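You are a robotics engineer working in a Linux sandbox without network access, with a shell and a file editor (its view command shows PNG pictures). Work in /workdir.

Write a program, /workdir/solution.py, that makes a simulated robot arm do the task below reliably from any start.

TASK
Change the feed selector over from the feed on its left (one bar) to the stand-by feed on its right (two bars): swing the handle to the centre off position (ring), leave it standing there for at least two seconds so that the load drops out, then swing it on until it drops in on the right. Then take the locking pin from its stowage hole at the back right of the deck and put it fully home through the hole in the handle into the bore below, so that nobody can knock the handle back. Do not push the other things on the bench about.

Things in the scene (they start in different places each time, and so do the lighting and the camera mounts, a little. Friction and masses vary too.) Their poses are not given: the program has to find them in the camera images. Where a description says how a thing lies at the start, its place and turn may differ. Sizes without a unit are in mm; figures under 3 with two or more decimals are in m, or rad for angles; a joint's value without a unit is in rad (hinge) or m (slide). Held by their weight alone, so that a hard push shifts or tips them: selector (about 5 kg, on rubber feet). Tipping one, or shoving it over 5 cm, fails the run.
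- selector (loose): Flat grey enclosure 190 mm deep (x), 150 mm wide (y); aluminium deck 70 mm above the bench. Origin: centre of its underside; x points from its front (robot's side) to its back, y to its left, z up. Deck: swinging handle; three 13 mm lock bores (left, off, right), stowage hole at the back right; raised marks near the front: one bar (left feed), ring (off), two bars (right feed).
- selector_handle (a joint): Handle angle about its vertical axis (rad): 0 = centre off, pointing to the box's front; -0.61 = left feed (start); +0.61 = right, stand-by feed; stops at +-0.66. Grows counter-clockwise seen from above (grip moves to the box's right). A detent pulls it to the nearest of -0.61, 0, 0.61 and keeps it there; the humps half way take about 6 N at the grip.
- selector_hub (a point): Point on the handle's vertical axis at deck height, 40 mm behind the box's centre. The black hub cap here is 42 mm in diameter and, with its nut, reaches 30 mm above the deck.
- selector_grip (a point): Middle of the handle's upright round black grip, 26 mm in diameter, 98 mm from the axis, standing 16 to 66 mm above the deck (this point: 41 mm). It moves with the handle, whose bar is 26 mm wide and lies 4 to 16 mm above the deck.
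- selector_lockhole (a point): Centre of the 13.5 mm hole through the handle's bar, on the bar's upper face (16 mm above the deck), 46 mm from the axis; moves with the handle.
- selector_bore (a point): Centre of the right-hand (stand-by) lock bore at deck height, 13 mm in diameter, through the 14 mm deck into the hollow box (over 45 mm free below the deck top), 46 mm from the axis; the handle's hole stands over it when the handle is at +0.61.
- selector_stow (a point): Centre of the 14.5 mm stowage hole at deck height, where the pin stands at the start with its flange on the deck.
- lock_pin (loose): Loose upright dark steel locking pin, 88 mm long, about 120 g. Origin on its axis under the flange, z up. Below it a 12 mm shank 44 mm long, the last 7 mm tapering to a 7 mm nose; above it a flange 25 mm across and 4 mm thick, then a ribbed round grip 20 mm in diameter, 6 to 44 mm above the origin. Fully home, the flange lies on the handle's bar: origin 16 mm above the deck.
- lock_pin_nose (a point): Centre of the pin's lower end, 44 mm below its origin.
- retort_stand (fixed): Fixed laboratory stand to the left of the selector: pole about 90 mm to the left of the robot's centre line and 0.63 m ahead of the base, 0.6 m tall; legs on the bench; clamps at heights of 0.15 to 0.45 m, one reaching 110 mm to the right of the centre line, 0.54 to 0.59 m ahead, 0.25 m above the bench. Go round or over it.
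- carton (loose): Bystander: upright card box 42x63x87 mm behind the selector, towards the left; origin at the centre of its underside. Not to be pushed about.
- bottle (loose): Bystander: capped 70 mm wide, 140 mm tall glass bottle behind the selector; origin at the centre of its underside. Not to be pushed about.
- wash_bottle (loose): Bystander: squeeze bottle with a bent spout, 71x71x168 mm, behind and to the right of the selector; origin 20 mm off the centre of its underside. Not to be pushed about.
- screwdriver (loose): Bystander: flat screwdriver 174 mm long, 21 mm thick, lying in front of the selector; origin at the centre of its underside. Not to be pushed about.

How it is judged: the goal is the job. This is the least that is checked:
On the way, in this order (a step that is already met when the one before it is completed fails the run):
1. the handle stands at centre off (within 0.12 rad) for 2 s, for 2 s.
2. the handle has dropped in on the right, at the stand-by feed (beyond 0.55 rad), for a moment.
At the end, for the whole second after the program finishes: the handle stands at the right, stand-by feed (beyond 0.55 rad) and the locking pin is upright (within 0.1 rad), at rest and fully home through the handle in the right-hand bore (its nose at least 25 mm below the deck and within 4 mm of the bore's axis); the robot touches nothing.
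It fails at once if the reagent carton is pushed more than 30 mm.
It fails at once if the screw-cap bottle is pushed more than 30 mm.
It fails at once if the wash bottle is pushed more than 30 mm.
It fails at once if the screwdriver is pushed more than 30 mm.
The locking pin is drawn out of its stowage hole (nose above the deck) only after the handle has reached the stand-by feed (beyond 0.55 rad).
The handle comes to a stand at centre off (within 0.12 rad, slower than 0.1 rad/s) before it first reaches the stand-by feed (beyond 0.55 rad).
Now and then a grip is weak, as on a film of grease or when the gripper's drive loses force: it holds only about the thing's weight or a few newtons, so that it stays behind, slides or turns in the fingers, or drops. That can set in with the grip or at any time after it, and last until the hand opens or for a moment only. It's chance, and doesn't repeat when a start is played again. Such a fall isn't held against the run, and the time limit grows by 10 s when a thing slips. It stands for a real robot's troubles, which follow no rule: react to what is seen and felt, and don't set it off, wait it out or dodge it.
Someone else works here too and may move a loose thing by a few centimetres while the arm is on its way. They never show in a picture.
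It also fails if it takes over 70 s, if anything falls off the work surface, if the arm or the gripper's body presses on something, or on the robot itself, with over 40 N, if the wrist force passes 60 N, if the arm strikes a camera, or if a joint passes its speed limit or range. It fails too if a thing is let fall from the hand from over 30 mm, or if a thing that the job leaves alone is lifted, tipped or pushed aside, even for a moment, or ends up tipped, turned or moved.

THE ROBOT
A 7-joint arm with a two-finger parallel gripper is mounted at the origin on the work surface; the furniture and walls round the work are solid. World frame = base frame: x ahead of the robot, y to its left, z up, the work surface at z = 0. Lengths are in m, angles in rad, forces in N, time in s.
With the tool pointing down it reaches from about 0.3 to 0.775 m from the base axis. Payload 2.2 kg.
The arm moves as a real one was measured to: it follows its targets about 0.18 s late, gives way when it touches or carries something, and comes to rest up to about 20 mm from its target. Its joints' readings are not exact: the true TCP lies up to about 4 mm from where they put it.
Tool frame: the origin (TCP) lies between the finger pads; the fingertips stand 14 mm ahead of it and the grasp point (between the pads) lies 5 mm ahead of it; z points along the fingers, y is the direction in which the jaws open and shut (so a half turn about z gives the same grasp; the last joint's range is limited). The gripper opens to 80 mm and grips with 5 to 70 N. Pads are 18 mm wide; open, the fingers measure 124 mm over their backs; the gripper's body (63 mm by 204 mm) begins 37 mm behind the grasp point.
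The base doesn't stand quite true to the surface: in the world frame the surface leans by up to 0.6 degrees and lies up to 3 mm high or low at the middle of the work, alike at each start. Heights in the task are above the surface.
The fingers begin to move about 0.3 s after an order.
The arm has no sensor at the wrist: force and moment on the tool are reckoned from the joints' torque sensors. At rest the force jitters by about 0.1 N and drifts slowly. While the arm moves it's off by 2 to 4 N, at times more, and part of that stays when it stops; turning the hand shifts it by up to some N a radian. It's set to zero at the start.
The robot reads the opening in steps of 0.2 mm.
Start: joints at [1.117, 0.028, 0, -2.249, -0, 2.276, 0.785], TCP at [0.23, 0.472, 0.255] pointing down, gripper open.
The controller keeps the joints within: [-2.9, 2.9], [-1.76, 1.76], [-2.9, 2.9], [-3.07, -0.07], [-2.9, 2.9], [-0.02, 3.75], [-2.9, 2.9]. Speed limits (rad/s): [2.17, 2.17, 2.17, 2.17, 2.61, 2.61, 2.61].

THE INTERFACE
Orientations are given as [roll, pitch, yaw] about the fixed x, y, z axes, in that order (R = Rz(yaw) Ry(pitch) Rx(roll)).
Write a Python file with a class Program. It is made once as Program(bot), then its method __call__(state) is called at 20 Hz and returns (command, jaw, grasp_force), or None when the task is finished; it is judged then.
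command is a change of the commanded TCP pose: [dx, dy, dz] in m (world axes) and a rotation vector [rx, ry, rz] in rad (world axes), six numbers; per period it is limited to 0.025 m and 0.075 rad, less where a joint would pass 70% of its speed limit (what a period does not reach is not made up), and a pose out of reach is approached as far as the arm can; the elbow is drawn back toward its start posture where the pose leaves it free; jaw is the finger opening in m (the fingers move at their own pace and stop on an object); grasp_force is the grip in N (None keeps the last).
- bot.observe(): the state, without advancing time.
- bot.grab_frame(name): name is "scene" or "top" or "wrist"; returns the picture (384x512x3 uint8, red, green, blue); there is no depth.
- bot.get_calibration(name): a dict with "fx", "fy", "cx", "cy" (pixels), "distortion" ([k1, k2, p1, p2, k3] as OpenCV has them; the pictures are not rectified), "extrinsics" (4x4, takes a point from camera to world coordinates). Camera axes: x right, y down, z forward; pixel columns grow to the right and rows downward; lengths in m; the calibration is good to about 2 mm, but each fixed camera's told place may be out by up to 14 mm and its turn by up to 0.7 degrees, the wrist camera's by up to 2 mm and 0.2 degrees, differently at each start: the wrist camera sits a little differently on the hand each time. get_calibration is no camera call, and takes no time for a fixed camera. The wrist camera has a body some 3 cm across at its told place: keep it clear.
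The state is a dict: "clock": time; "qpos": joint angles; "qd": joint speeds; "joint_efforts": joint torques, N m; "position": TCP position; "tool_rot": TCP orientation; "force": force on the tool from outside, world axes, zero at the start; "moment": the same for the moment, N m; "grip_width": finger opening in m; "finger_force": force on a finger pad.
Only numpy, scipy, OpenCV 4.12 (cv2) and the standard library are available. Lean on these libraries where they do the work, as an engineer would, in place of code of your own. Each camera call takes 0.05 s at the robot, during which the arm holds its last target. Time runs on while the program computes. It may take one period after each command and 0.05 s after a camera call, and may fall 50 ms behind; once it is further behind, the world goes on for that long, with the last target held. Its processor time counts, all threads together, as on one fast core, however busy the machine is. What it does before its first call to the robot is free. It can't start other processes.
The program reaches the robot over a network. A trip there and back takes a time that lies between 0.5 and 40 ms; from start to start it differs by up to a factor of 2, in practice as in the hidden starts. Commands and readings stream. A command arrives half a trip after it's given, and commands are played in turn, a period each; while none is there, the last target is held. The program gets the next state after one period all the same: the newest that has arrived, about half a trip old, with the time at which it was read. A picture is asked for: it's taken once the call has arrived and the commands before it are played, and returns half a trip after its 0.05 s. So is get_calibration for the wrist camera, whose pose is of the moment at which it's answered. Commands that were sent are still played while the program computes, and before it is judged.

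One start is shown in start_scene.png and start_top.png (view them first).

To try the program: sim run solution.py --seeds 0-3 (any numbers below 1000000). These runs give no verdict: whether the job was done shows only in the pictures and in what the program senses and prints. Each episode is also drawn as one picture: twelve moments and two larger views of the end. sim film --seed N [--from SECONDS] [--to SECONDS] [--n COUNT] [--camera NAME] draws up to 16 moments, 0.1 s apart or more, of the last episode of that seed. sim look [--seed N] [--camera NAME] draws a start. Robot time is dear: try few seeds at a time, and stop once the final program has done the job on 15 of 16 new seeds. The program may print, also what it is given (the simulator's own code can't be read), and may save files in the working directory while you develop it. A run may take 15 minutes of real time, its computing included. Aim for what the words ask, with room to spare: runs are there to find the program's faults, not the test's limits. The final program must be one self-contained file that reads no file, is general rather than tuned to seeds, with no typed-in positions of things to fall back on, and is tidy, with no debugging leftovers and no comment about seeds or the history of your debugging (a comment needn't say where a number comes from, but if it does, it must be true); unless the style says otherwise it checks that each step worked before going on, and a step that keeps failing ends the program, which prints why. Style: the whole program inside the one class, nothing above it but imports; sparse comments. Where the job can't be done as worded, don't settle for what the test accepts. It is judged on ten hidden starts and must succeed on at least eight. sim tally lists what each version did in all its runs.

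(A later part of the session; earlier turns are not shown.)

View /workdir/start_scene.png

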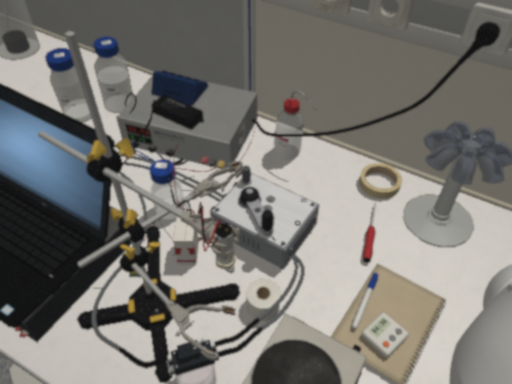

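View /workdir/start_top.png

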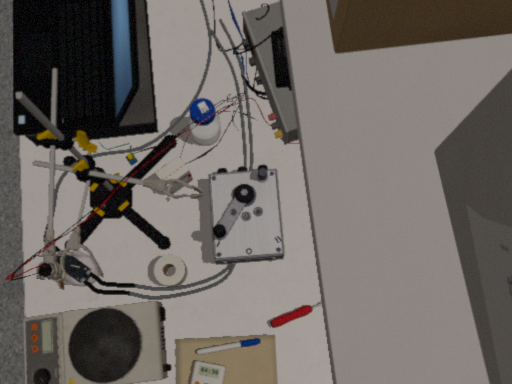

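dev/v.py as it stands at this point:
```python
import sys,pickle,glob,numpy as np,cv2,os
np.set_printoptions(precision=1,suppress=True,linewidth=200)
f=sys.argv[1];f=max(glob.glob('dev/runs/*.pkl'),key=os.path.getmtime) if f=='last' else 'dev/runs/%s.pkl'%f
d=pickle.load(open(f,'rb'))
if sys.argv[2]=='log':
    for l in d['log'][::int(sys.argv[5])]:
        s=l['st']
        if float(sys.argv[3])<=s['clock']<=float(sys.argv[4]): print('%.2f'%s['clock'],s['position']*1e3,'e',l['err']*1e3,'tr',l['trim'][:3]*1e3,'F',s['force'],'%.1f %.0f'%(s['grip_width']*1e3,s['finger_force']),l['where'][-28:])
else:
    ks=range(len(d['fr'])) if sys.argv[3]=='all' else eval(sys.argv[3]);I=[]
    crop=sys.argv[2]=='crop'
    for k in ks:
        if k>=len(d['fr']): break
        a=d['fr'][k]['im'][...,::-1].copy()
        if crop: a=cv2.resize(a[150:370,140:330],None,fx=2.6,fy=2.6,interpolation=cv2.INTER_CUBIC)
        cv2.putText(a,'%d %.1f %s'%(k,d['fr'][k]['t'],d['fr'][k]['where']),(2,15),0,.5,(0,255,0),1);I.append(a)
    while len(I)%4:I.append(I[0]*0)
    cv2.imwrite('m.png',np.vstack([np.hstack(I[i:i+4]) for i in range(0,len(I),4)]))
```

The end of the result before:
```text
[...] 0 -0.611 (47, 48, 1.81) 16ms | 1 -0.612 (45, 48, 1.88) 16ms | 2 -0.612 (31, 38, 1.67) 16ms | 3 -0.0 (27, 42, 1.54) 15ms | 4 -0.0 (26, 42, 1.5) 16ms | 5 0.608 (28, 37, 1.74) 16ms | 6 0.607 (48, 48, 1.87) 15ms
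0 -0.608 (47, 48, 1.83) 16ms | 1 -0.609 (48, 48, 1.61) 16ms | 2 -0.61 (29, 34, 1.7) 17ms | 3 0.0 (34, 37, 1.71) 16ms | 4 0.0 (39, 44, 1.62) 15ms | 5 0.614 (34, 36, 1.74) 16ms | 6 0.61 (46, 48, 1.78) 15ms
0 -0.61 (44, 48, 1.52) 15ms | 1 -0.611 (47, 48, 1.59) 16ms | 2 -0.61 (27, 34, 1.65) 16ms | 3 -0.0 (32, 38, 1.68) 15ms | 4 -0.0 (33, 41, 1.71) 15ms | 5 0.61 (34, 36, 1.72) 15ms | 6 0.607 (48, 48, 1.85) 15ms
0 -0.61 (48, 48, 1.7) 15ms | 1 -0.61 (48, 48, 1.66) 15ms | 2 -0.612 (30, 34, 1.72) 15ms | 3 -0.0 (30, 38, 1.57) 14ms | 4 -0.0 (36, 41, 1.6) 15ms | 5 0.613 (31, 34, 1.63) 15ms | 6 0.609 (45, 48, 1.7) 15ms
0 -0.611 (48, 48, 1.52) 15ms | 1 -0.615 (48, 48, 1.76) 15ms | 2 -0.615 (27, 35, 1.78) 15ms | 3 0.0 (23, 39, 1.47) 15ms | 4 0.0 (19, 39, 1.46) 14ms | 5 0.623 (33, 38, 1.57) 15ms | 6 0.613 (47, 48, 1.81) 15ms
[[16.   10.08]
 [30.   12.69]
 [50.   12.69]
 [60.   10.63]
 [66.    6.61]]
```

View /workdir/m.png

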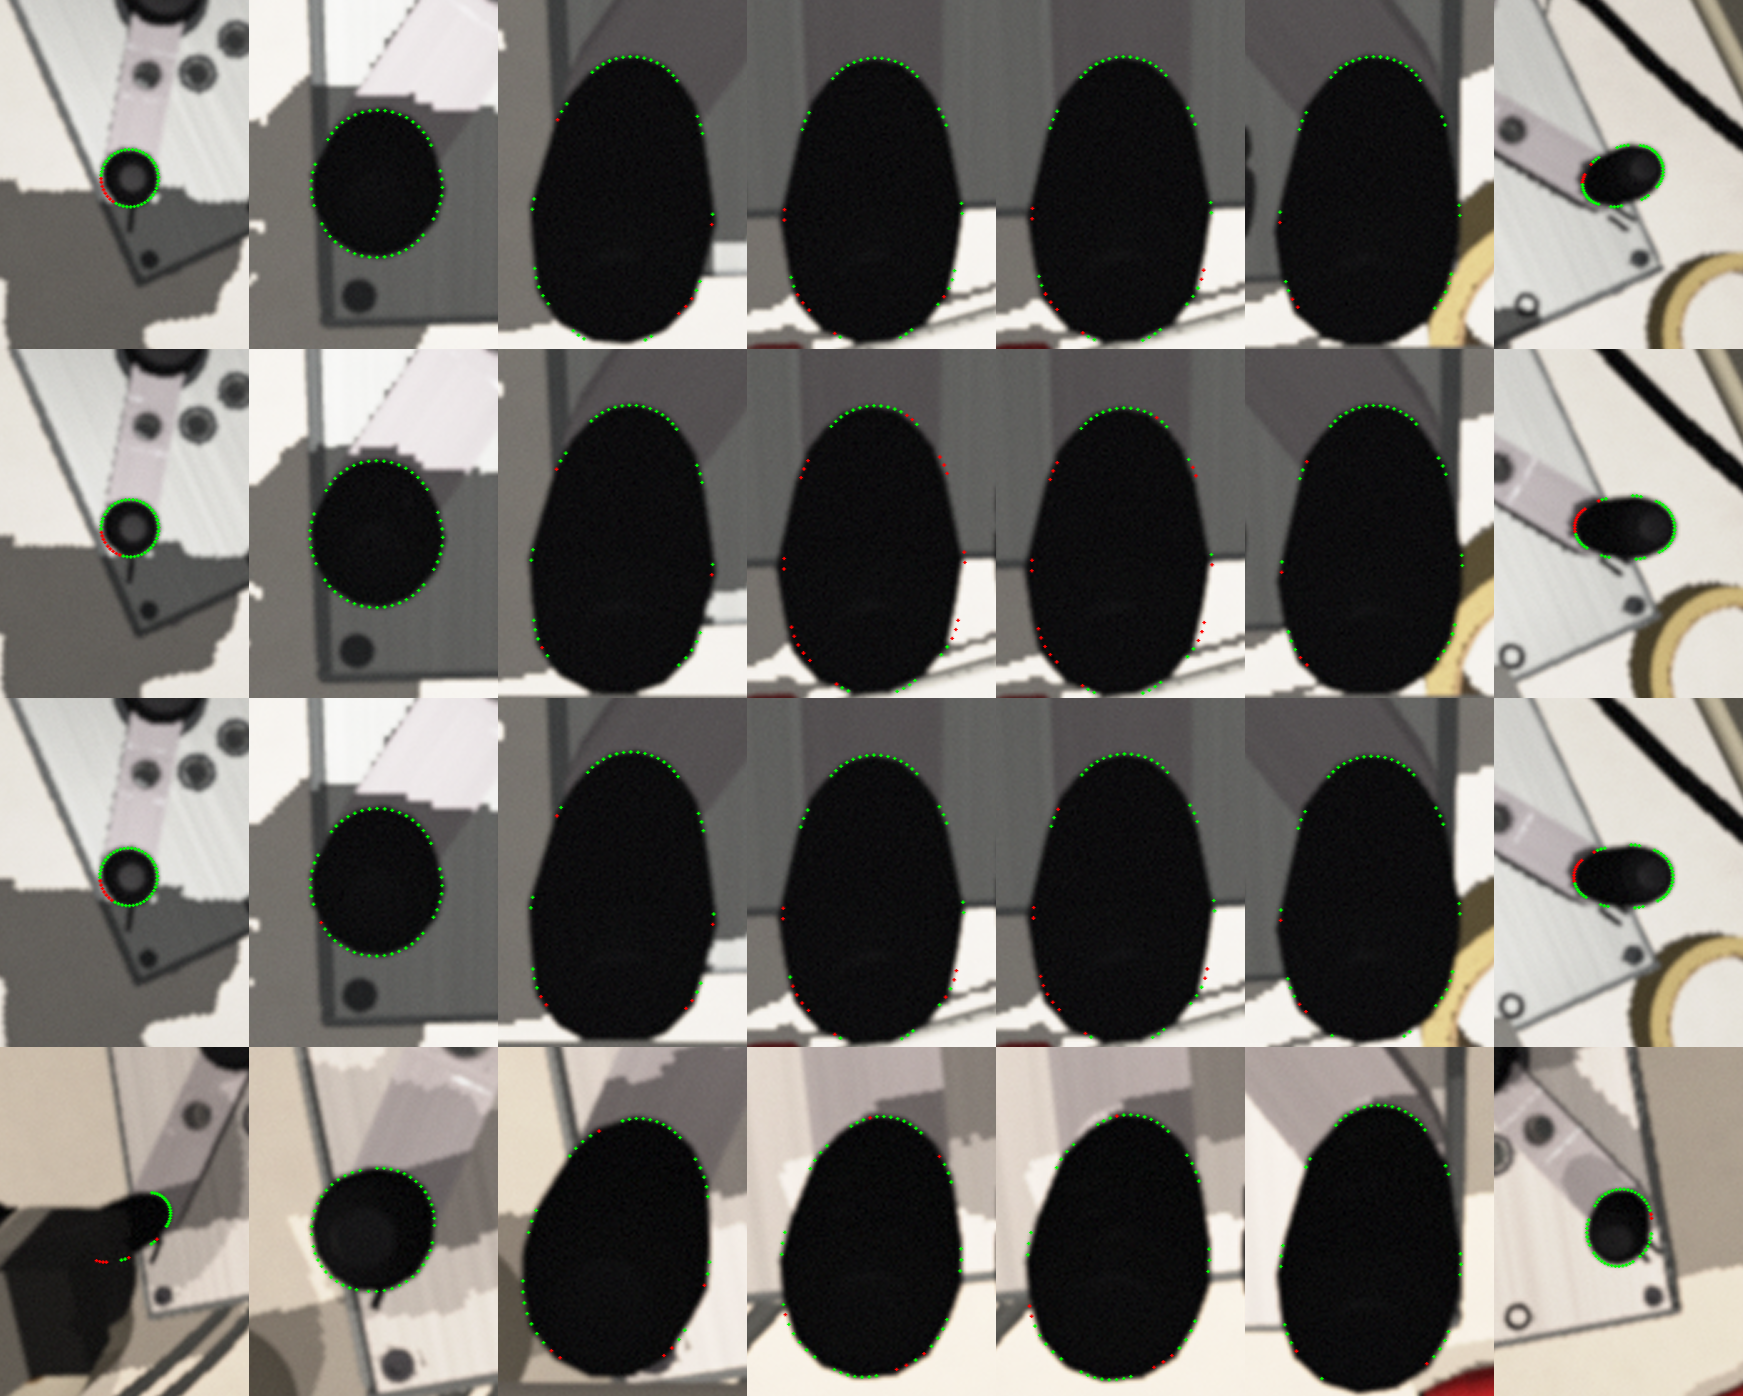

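```bash
cd /workdir && python3 dev/v.py 2156344 log 29.5 35 3 | cut -c1-200; python3 dev/v.py 2156344 log 41 52 3 | cut -c1-200
```

```text
29.63 [ 544.8 -343.7  102.1] e [ 0.2 -0.2  1.2 -0.8 -1.2 -0.7] tr [ 0.4 -1.2  4.3] F [0.3 3.7 1.8] 37.9 0 lock/take_pin/move/follow
29.78 [ 544.9 -343.5   96.5] e [ 0.2 -0.2  0.4 -0.1 -0.4 -0.8] tr [ 0.4 -1.2  4.4] F [-0.3  4.3  2.4] 37.9 0 lock/take_pin/move/follow
29.93 [ 545.  -343.4   93.2] e [ 0.2 -0.2 -0.2  0.5  0.6 -0.7] tr [ 0.5 -1.3  4.4] F [-0.5  4.8  2.8] 37.9 0 lock/take_pin/settle
30.20 [ 545.  -343.4   92.2] e [ 0.2 -0.2 -0.3  0.7  0.8 -0.6] tr [ 0.5 -1.3  4.4] F [-0.6  4.6  2.9] 37.9 0 lock/take_pin/wait
30.35 [ 545.  -343.4   92.2] e [ 0.2 -0.2 -0.4  0.7  0.8 -0.6] tr [ 0.5 -1.3  4.4] F [-0.8  4.6  2.8] 37.9 0 lock/take_pin/wait
30.50 [ 545.  -343.3   92.2] e [ 0.2 -0.2 -0.5  0.7  0.8 -0.6] tr [ 0.5 -1.3  4.4] F [-0.7  4.5  2.8] 37.7 0 lock/take_pin/wait
30.65 [ 545.  -343.3   92.2] e [ 0.2 -0.2 -0.5  0.7  0.8 -0.7] tr [ 0.5 -1.3  4.4] F [-0.7  4.5  2.9] 25.7 0 lock/take_pin/wait
30.80 [ 545.1 -343.3   92.2] e [ 0.1 -0.3 -0.5  0.7  0.9 -0.7] tr [ 0.5 -1.3  4.4] F [-1.   4.4  3. ] 19.1 40 lock/take_pin/wait
30.95 [ 545.1 -343.3   92.2] e [ 0. -0.  0. -0. -0. -0.] tr [ 0.5 -1.3  4.4] F [-1.   4.4  2.9] 19.1 40 lock/draw_pin/move/follow
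31.10 [ 545.1 -343.3   92.2] e [-0.  -0.   0.7 -0.   0.  -0. ] tr [ 0.5 -1.3  4.5] F [-1.   4.4  2.9] 19.1 40 lock/draw_pin/move/follow
31.25 [ 545.5 -343.4   93.5] e [-0.4  0.1  3.4  0.7  1.2 -0.2] tr [ 0.4 -1.3  5. ] F [-0.6  4.3 -0.2] 19.1 40 lock/draw_pin/move/follow
31.40 [ 545.7 -343.1  100.2] e [-0.6 -0.2  3.1 -0.1 -0.1 -0.7] tr [ 0.3 -1.3  5.6] F [-0.9  4.1 -2.7] 19.1 40 lock/draw_pin/move/follow
31.55 [ 545.5 -342.9  109.6] e [-0.5 -0.4  0.  -1.1 -1.3 -0.8] tr [ 0.2 -1.3  5.8] F [-1.5  3.5 -1.6] 19.5 14 lock/draw_pin/move/follow
31.70 [ 544.8 -342.5  115.5] e [ 0.3 -0.8 -2.1 -1.  -1.2 -0.8] tr [ 0.2 -1.5  5.4] F [-2.4  3.6 -1.2] 19.5 13 lock/draw_pin/wait
32.05 [ 544.4 -342.2  115.9] e [ 0.7 -1.1 -1.8 -1.2 -1.3 -0.8] tr [ 0.4 -1.7  5. ] F [-2.2  3.5  0.6] 19.1 13 lock/draw_pin/move/follow
32.20 [ 544.4 -342.2  115.9] e [ 0.7 -1.1 -1.4 -1.2 -1.3 -0.8] tr [ 0.5 -1.9  4.7] F [-2.2  3.5  0.6] 19.1 13 lock/draw_pin/move/follow
32.35 [ 544.4 -342.2  115.9] e [ 0.7 -1.1 -0.7 -1.2 -1.3 -0.8] tr [ 0.6 -2.1  4.5] F [-2.2  3.5  0.5] 19.1 13 lock/draw_pin/wait
32.50 [ 544.4 -342.2  115.9] e [ 0.7 -1.1 -0.4 -1.2 -1.3 -0.8] tr [ 0.8 -2.4  4.4] F [-2.3  3.5  0.6] 19.1 13 lock/let_go/set_jaw/wait
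32.65 [ 544.4 -342.2  115.9] e [ 0.7 -1.1 -0.4 -1.2 -1.3 -0.8] tr [ 0.9 -2.6  4.3] F [-2.2  3.4  0.6] 19.1 13 lock/let_go/set_jaw/wait
32.80 [ 544.4 -342.2  115.9] e [ 0.6 -1.1 -0.4 -1.1 -1.3 -0.8] tr [ 1.  -2.8  4.3] F [-2.2  3.5  0.4] 19.1 13 lock/let_go/set_jaw/wait
32.95 [ 544.5 -342.3  116. ] e [ 0.6 -1.  -0.5 -1.  -1.1 -0.8] tr [ 1.2 -3.   4.2] F [-2.6  3.5  0.1] 26.8 0 lock/let_go/set_jaw/wait
33.10 [ 544.8 -342.5  116.4] e [ 0.3 -0.8 -0.8 -0.6 -0.4 -0.8] tr [ 1.2 -3.2  4. ] F [-2.6  3.7  0.2] 33.6 0 lock/let_go/set_jaw/wait
33.25 [ 544.8 -342.5  116.4] e [ 0.3 -0.8 -0.8 -0.6 -0.4 -0.8] tr [ 1.3 -3.4  3.9] F [-2.6  3.7  0.2] 34.0 0 t_go/rise/travel/move/follow
33.40 [ 544.9 -342.5  116.3] e [ 0.2 -0.8  0.1 -0.6 -0.4 -0.7] tr [ 1.4 -3.6  3.8] F [-2.7  4.2 -0. ] 34.0 0 t_go/rise/travel/move/follow
33.55 [ 546.9 -343.8  119.6] e [-1.9  0.5  2.2  2.7  4.8 -0.8] tr [ 1.2 -3.6  4.1] F [-2.9  3.8 -1.1] 34.0 0 t_go/rise/travel/move/follow
33.70 [ 547.6 -344.2  129.4] e [-2.5  0.9  1.9  3.3  6.  -0.8] tr [ 0.9 -3.5  4.3] F [-2.3  4.2 -1.1] 34.0 0 t_go/rise/travel/move/follow
33.85 [ 547.  -343.8  143.2] e [-1.9  0.5 -0.3  1.8  4.  -0.8] tr [ 0.7 -3.4  4.4] F [-2.4  4.7  0.1] 34.0 0 t_go/rise/travel/move/follow
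34.00 [ 546.4 -343.3  155.8] e [-1.3  0.1 -1.9  1.1  3.  -0.7] tr [ 0.5 -3.4  4.2] F [-3.3  3.2  0.8] 34.0 0 t_go/rise/travel/move/follow
34.15 [ 545.8 -343.   164.2] e [-0.7 -0.3 -1.9  0.5  2.2 -0.4] tr [ 0.3 -3.4  3.8] F [-2.5  3.4  0. ] 34.0 0 pin/hover/travel/move/follow
34.30 [ 545.3 -342.8  166.9] e [-0.4 -0.5 -1.4 -0.2  1.1 -0.9] tr [ 0.2 -3.5  3.5] F [-2.4  3.7 -0. ] 34.0 0 pin/hover/travel/move/follow
34.45 [ 544.4 -343.1  166.5] e [-0.9  0.4 -0.4 -0.6 -0.6 -5.6] tr [ 0.1 -3.5  3.4] F [-1.3  3.7  0.3] 34.0 0 pin/hover/travel/move/follow
34.60 [ 540.8 -342.8  164.9] e [-0.9  1.4  1.3 -0.7 -2.9 -4.7] tr [ 0.1 -3.5  3.4] F [-0.3  3.4  1.5] 34.0 0 pin/hover/travel/move/follow
34.75 [ 535.4 -341.6  164.8] e [-1.1  2.2  1.6  3.2 -1.2 -6.4] tr [ 0.  -3.3  3.5] F [0.1 3.  0.8] 34.0 0 pin/hover/travel/move/follow
34.90 [ 528.9 -338.2  165.8] e [-1.6  1.3  0.8  4.5 -0.6 -9. ] tr [-0.1 -3.3  3.6] F [ 0.3  2.3 -0.9] 34.0 0 pin/hover/travel/move/follow
41.10 [ 543.2 -342.7   94.1] e [ 1.1 -0.3 -0.6  2.7  0.3 -2.2] tr [ 1.  -2.9  4.3] F [-0.9  4.9  1.3] 37.9 0 lock/take_pin/settle
41.25 [ 544.  -343.1   92.4] e [ 0.4  0.2 -0.8  3.   0.5 -1.7] tr [ 1.2 -2.9  4.2] F [-0.7  4.9  1. ] 37.9 0 lock/take_pin/settle
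41.51 [ 544.  -343.2   91.7] e [ 0.4  0.3 -0.3  2.7 -0.1 -0.2] tr [ 1.2 -2.9  4.2] F [-1.1  5.1  1.5] 37.9 0 lock/take_pin/wait
41.66 [ 543.9 -343.3   91.7] e [ 0.5  0.4 -0.3  2.8 -0.2 -0. ] tr [ 1.2 -2.9  4.2] F [-1.1  5.3  1.1] 37.9 0 lock/take_pin/wait
41.81 [ 543.8 -343.5   91.7] e [ 0.6  0.6 -0.3  3.2 -0.4  0.1] tr [ 1.2 -2.9  4.2] F [-0.9  5.5  1.1] 34.5 0 lock/take_pin/wait
41.96 [ 543.8 -343.5   91.7] e [ 0.6  0.6 -0.3  3.6 -0.6 -0. ] tr [ 1.2 -2.9  4.2] F [-0.5  5.6  1.8] 20.7 1 lock/take_pin/wait
42.11 [ 544.3 -343.3   91.7] e [ 0.1  0.4 -0.4  4.5 -0.2 -0.8] tr [ 1.2 -2.9  4.2] F [-0.3  5.4  1.5] 19.1 40 lock/take_pin/wait
42.26 [ 544.3 -343.3   91.7] e [-0.  -0.   0.   0.1 -0.1 -0.1] tr [ 1.2 -2.9  4.2] F [-0.4  5.4  1.6] 19.1 40 lock/draw_pin/move/follow
42.41 [ 544.3 -343.6   91.9] e [-0.   0.3  1.5  1.5 -0.5 -0.2] tr [ 1.2 -2.9  4.3] F [-0.6  5.4 -0.4] 19.1 40 lock/draw_pin/move/follow
42.56 [ 544.6 -344.    94.6] e [-0.4  0.7  3.8  3.   0.1 -0.3] tr [ 1.1 -2.8  4.9] F [-0.1  5.2 -1.9] 19.1 40 lock/draw_pin/move/follow
42.71 [ 544.5 -344.1  102.7] e [-0.3  0.8  2.4  2.3 -2.  -0.1] tr [ 1.1 -2.6  5.5] F [ 0.3  5.4 -2.6] 19.1 40 lock/draw_pin/move/follow
42.86 [ 544.5 -344.2  111.5] e [-0.2  0.9 -0.7  2.  -3.4 -0. ] tr [ 1.  -2.5  5.6] F [-0.6  5.  -1.8] 19.1 40 lock/draw_pin/wait
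43.01 [ 544.1 -343.8  115.2] e [ 0.2  0.5 -1.9  0.9 -2.5  1.9] tr [ 1.  -2.3  5.2] F [-0.1  5.1 -1.8] 19.1 40 lock/draw_pin/move/follow
43.27 [ 543.6 -343.3  114.8] e [ 0.6  0.  -1.  -1.1 -2.8  3.5] tr [ 1.1 -2.3  5. ] F [ 1.2  4.3 -1.7] 19.1 40 lock/draw_pin/move/follow
43.42 [ 543.8 -343.4  115.3] e [ 0.5  0.1  1.  -0.6 -2.1  3.5] tr [ 1.3 -2.3  5. ] F [ 0.4  4.8 -2.3] 19.1 40 lock/draw_pin/move/follow
43.58 [ 544.4 -343.8  119.1] e [-0.2  0.5  3.   1.3  0.6  3.5] tr [ 1.3 -2.2  5.4] F [-0.6  5.7 -3. ] 19.1 40 lock/draw_pin/move/follow
43.73 [ 544.3 -343.9  127.6] e [-0.   0.6  2.6  1.3 -0.3  3.6] tr [ 1.3 -2.1  5.9] F [ 0.3  4.6 -4.7] 19.1 40 lock/draw_pin/move/follow
43.88 [ 544.  -343.8  138.8] e [ 0.3  0.5  0.5  1.3 -1.4  3.7] tr [ 1.3 -2.1  6. ] F [-0.1  5.  -3.9] 19.1 40 lock/draw_pin/move/follow
44.02 [ 543.7 -343.8  148.9] e [ 0.6  0.5 -0.7  1.7 -1.5  3.9] tr [ 1.4 -2.   6. ] F [-1.1  5.3 -1.6] 19.1 40 lock/draw_pin/move/follow
44.17 [ 543.4 -343.6  156.1] e [ 0.9  0.3 -0.4  1.5 -1.5  4.5] tr [ 1.5 -1.9  5.9] F [-0.2  4.6 -2. ] 19.1 40 lock/draw_pin/move/follow
44.33 [ 543.2 -343.4  160.3] e [ 1.1  0.1  0.   1.  -1.4  4.7] tr [ 1.7 -1.9  5.9] F [-0.3  5.2 -1.4] 19.1 40 lock/draw_pin/wait
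44.59 [ 543.2 -343.4  161.4] e [ 1.1  0.1  0.1  0.5 -0.8  3.1] tr [ 1.9 -1.9  5.9] F [-1.   5.4 -1.6] 19.1 40 lock/carry_pin/follow
44.74 [ 543.3 -343.2  161.4] e [ 0.6 -0.1  0.3 -0.6  0.1 -0.7] tr [ 2.1 -1.9  5.9] F [-1.1  5.  -1.9] 19.1 40 lock/carry_pin/follow
44.89 [ 543.  -343.6  161.4] e [-1.2  0.1  0.4 -4.5  3.4 -6.8] tr [ 2.1 -1.9  6. ] F [-0.1  4.9 -1.1] 19.1 40 lock/carry_pin/follow
45.04 [ 539.5 -344.4  161. ] e [-1.8  0.6  0.9 -3.1  0.6 -9.3] tr [ 2.  -1.9  6. ] F [-1.5  4.8 -1.5] 19.1 40 lock/carry_pin/follow
45.19 [ 534.4 -343.7  161.3] e [ -2.5  -0.2   0.9  -1.6   0.3 -12.7] tr [ 1.9 -1.9  6.1] F [-0.8  3.  -2. ] 19.1 40 lock/carry_pin/follow
45.34 [ 527.9 -342.6  162. ] e [ -3.   -0.8   0.5  -0.2   1.6 -15.1] tr [ 1.7 -1.9  6.1] F [-0.1  1.7 -1.6] 19.1 40 lock/carry_pin/follow
45.49 [ 520.  -341.2  162.6] e [ -2.9  -0.8   0.   -0.2   1.6 -15.4] tr [ 1.5 -2.   6.1] F [ 0.9  1.3 -1.8] 19.1 40 lock/carry_pin/follow
45.64 [ 511.5 -338.7  162.8] e [ -2.6  -0.8  -0.1   0.9   2.  -14.2] tr [ 1.4 -2.   6.1] F [ 0.5  1.  -1.3] 19.1 40 lock/carry_pin/follow
45.79 [ 503.2 -335.1  163. ] e [ -2.4  -1.   -0.3   2.1   2.6 -12.3] tr [ 1.3 -2.   6.1] F [-0.2  0.7 -0.1] 19.1 40 lock/carry_pin/follow
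45.94 [ 495.2 -331.   163.2] e [-2.1 -1.  -0.5  2.8  3.5 -9.6] tr [ 1.2 -2.1  6.1] F [-0.8  0.3 -0.9] 19.1 40 lock/carry_pin/follow
46.09 [ 487.9 -326.9  163.4] e [-1.6 -0.8 -0.7  3.3  4.4 -6. ] tr [ 1.1 -2.1  6. ] F [-0.3 -0.3 -0.4] 19.1 40 lock/carry_pin/follow
46.24 [ 481.7 -323.2  163.6] e [-1.1 -0.5 -0.9  3.4  5.3 -1.7] tr [ 1.  -2.2  6. ] F [-0.   0.2 -1.1] 19.1 40 lock/carry_pin/follow
46.39 [ 476.9 -320.2  163.7] e [-0.6 -0.2 -1.   3.2  6.1  3.1] tr [ 0.9 -2.2  5.9] F [-0.5 -0.2  0.4] 19.1 40 lock/carry_pin/follow
46.54 [ 473.9 -318.5  163.7] e [-0.   0.1 -1.1  2.7  6.6  8.2] tr [ 0.9 -2.2  5.7] F [ 0.5  0.8 -0.2] 19.1 40 ck/insert_pin/line_up/settle
46.69 [ 473.1 -318.   163.6] e [ 0.1  0.2 -1.   2.1  6.   9.5] tr [ 0.9 -2.2  5.5] F [0.  0.5 0.3] 19.1 40 ck/insert_pin/line_up/settle
46.84 [ 473.1 -318.   163.6] e [ 0.   0.2 -1.   2.1  6.   8.1] tr [ 1.  -2.1  5.3] F [0.1 0.4 0.3] 19.1 40 ck/insert_pin/line_up/settle
46.99 [ 473.1 -317.9  163.6] e [ 0.   0.2 -0.9  2.1  6.   7.9] tr [ 1.  -2.1  5.1] F [0.1 0.4 0.2] 19.1 40 ck/insert_pin/line_up/settle
47.14 [ 473.4 -317.   163.5] e [-0.3 -0.7 -0.8  0.9  5.2  6.3] tr [ 0.9 -2.1  4.9] F [-0.3  0.1 -0.4] 19.1 40 ck/insert_pin/line_up/settle
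47.48 [ 473.2 -314.7  162.7] e [-0.1 -3.  -0.1 -5.3  1.   3.3] tr [ 0.9 -2.6  4.9] F [-0.5 -0.5 -0.2] 19.1 40 n/line_up/travel/move/follow
47.63 [ 472.8 -315.3  162.4] e [ 0.3 -2.4 -0.4 -4.2 -0.3  1.7] tr [ 0.9 -3.2  4.8] F [-0.4 -0.4 -0.1] 19.1 40 n/line_up/travel/move/follow
47.78 [ 472.2 -316.2  160.5] e [ 0.8 -1.3 -0.3 -2.2 -3.7 -2.7] tr [ 1.1 -3.5  4.8] F [-0.8 -0.1 -0.4] 19.1 40 n/line_up/travel/move/follow
47.93 [ 473.  -317.1  158.1] e [-0.1 -0.3  0.7  0.   0.7 -2.7] tr [ 1.1 -3.7  4.8] F [-1.1  0.6 -1.6] 19.1 40 ck/insert_pin/line_up/settle
48.08 [ 473.2 -317.   157.1] e [-0.3 -0.3  1.4 -0.7  1.8 -2.5] tr [ 1.1 -3.7  5.1] F [-1.2  1.  -1.4] 19.1 40 ck/insert_pin/line_up/settle
48.23 [ 473.6 -317.1  157.3] e [-0.6 -0.3  1.2 -1.3  3.  -2.5] tr [ 1.  -3.8  5.4] F [-1.1  1.2 -1.7] 19.1 40 ck/insert_pin/line_up/settle
48.38 [ 473.8 -317.3  157.6] e [-0.9 -0.   0.9 -0.7  3.5 -3.8] tr [ 0.8 -3.8  5.6] F [-1.   1.4 -1.6] 19.1 40 ck/insert_pin/line_up/settle
48.53 [ 473.8 -317.7  157.7] e [-0.8  0.3  0.8  1.1  2.4 -7. ] tr [ 0.6 -3.8  5.7] F [-1.1  1.4 -1.9] 19.1 40 rt_pin/push_home/move/follow
48.88 [ 473.7 -317.7  157.6] e [-0.8  0.3  0.8  1.1  2.3 -8.3] tr [ 0.4 -3.7  5.9] F [-1.2  1.4 -1.8] 19.1 40 rt_pin/push_home/move/follow
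49.02 [ 473.5 -317.8  157.6] e [-0.6  0.4 -0.4  0.5  2.  -7.9] tr [ 0.3 -3.6  5.9] F [-1.2  1.4 -1.6] 19.1 40 rt_pin/push_home/move/follow
49.17 [ 472.8 -318.   156.2] e [ 0.1  0.7 -1.6 -1.1  0.1 -6.6] tr [ 0.3 -3.5  5.7] F [-0.9  1.3 -0.8] 19.1 40 rt_pin/push_home/move/follow
49.33 [ 472.1 -318.2  152.1] e [ 0.8  0.8 -1.  -3.  -2.7 -0.8] tr [ 0.4 -3.3  5.4] F [-1.7  1.2 -0.1] 19.1 40 rt_pin/push_home/move/follow
49.48 [ 472.6 -318.1  147. ] e [ 0.3  0.8  0.5 -2.8 -2.   2.3] tr [ 0.5 -3.2  5.4] F [-1.9  0.3 -0.6] 19.1 40 rt_pin/push_home/move/follow
49.62 [ 472.5 -317.6  142.8] e [ 0.4  0.3  1.6 -2.9 -0.7  2.1] tr [ 0.5 -3.1  5.6] F [-1.9 -0.3 -1.3] 19.1 40 rt_pin/push_home/move/follow
49.77 [ 472.  -317.7  141.4] e [ 0.9  0.3  1.4 -3.2  0.5  3.1] tr [ 0.5 -3.1  6. ] F [-1.9 -0.2 -0.6] 19.1 40 rt_pin/push_home/move/follow
49.92 [ 472.  -317.6  141.4] e [ 1.   0.3  0.3 -4.1  1.   3.4] tr [ 0.5 -3.1  6.1] F [-1.6 -0.5 -0.3] 19.1 40 rt_pin/push_home/move/follow
50.08 [ 471.7 -317.5  140.2] e [ 1.2  0.2 -1.3 -4.2  1.8  3.7] tr [ 0.5 -3.1  6. ] F [-1.8 -0.7 -0.1] 19.1 40 rt_pin/push_home/move/follow
50.23 [ 471.7 -317.4  136. ] e [ 1.2  0.  -1.5 -3.5  2.8  3.6] tr [ 0.5 -3.1  5.6] F [-1.8 -0.9  0.6] 19.1 40 rt_pin/push_home/move/follow
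50.38 [ 471.8 -317.2  129.3] e [ 1.1 -0.1 -0.4 -3.3  2.7  3.4] tr [ 0.5 -3.1  5.5] F [-1.8 -0.   1.8] 19.1 40 rt_pin/push_home/move/follow
50.52 [ 471.9 -317.2  122.5] e [ 1.  -0.1  0.5 -2.1  2.6  2.3] tr [ 0.5 -3.1  5.5] F [-2.4 -0.2  2.6] 19.1 40 rt_pin/push_home/move/follow
50.67 [ 471.9 -317.1  116.8] e [ 1.  -0.2  0.4 -1.   2.1  0.3] tr [ 0.5 -3.1  5.6] F [-3.  -0.5  1.9] 19.1 40 rt_pin/push_home/move/follow
50.83 [ 472.  -317.   112.4] e [ 0.9 -0.4 -0.1  0.   2.  -1.5] tr [ 0.5 -3.1  5.7] F [-2.3 -0.3  1.2] 19.1 40 rt_pin/push_home/move/follow
50.98 [ 472.  -316.9  109.2] e [ 1.  -0.4 -0.3 -0.   2.4 -1.3] tr [ 0.5 -3.1  5.6] F [-2.1 -0.1  0.8] 19.1 40 ck/insert_pin/push_home/wait
51.12 [ 471.9 -316.9  107.7] e [ 1.  -0.4  0.  -0.   2.7 -1.2] tr [ 0.5 -3.1  5.6] F [-2.3  0.3  0.9] 19.1 40 ck/insert_pin/push_home/wait
51.27 [ 471.9 -316.9  107.6] e [ 1.  -0.4 -0.1 -0.1  2.7 -1.2] tr [ 0.5 -3.1  5.6] F [-2.3  0.1  0.6] 19.1 40 lock/let_go/set_jaw/wait
51.53 [ 471.9 -317.   107.6] e [ 0.   0.   0.   0.1 -0.1 -0.3] tr [ 0.5 -3.1  5.6] F [-2.2  0.2  0.7] 19.1 40 lock/let_go/set_jaw/wait
51.68 [ 471.9 -317.   107.6] e [ 0.   0.1  0.  -0.3  0.2  0. ] tr [ 0.6 -3.1  5.6] F [-2.2  0.2  0.9] 19.1 40 lock/let_go/set_jaw/wait
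51.83 [ 472.  -316.9  107.6] e [-0.  -0.1  0.  -0.8  0.5  0. ] tr [ 0.6 -3.1  5.6] F [-2.8  0.6  2. ] 26.8 0 lock/let_go/set_jaw/wait
51.98 [ 472.1 -316.6  107.6] e [-0.2 -0.3  0.  -1.   0.6 -0.5] tr [ 0.5 -3.1  5.6] F [-2.9  0.5  1.9] 33.6 0 lock/let_go/set_jaw/wait
```

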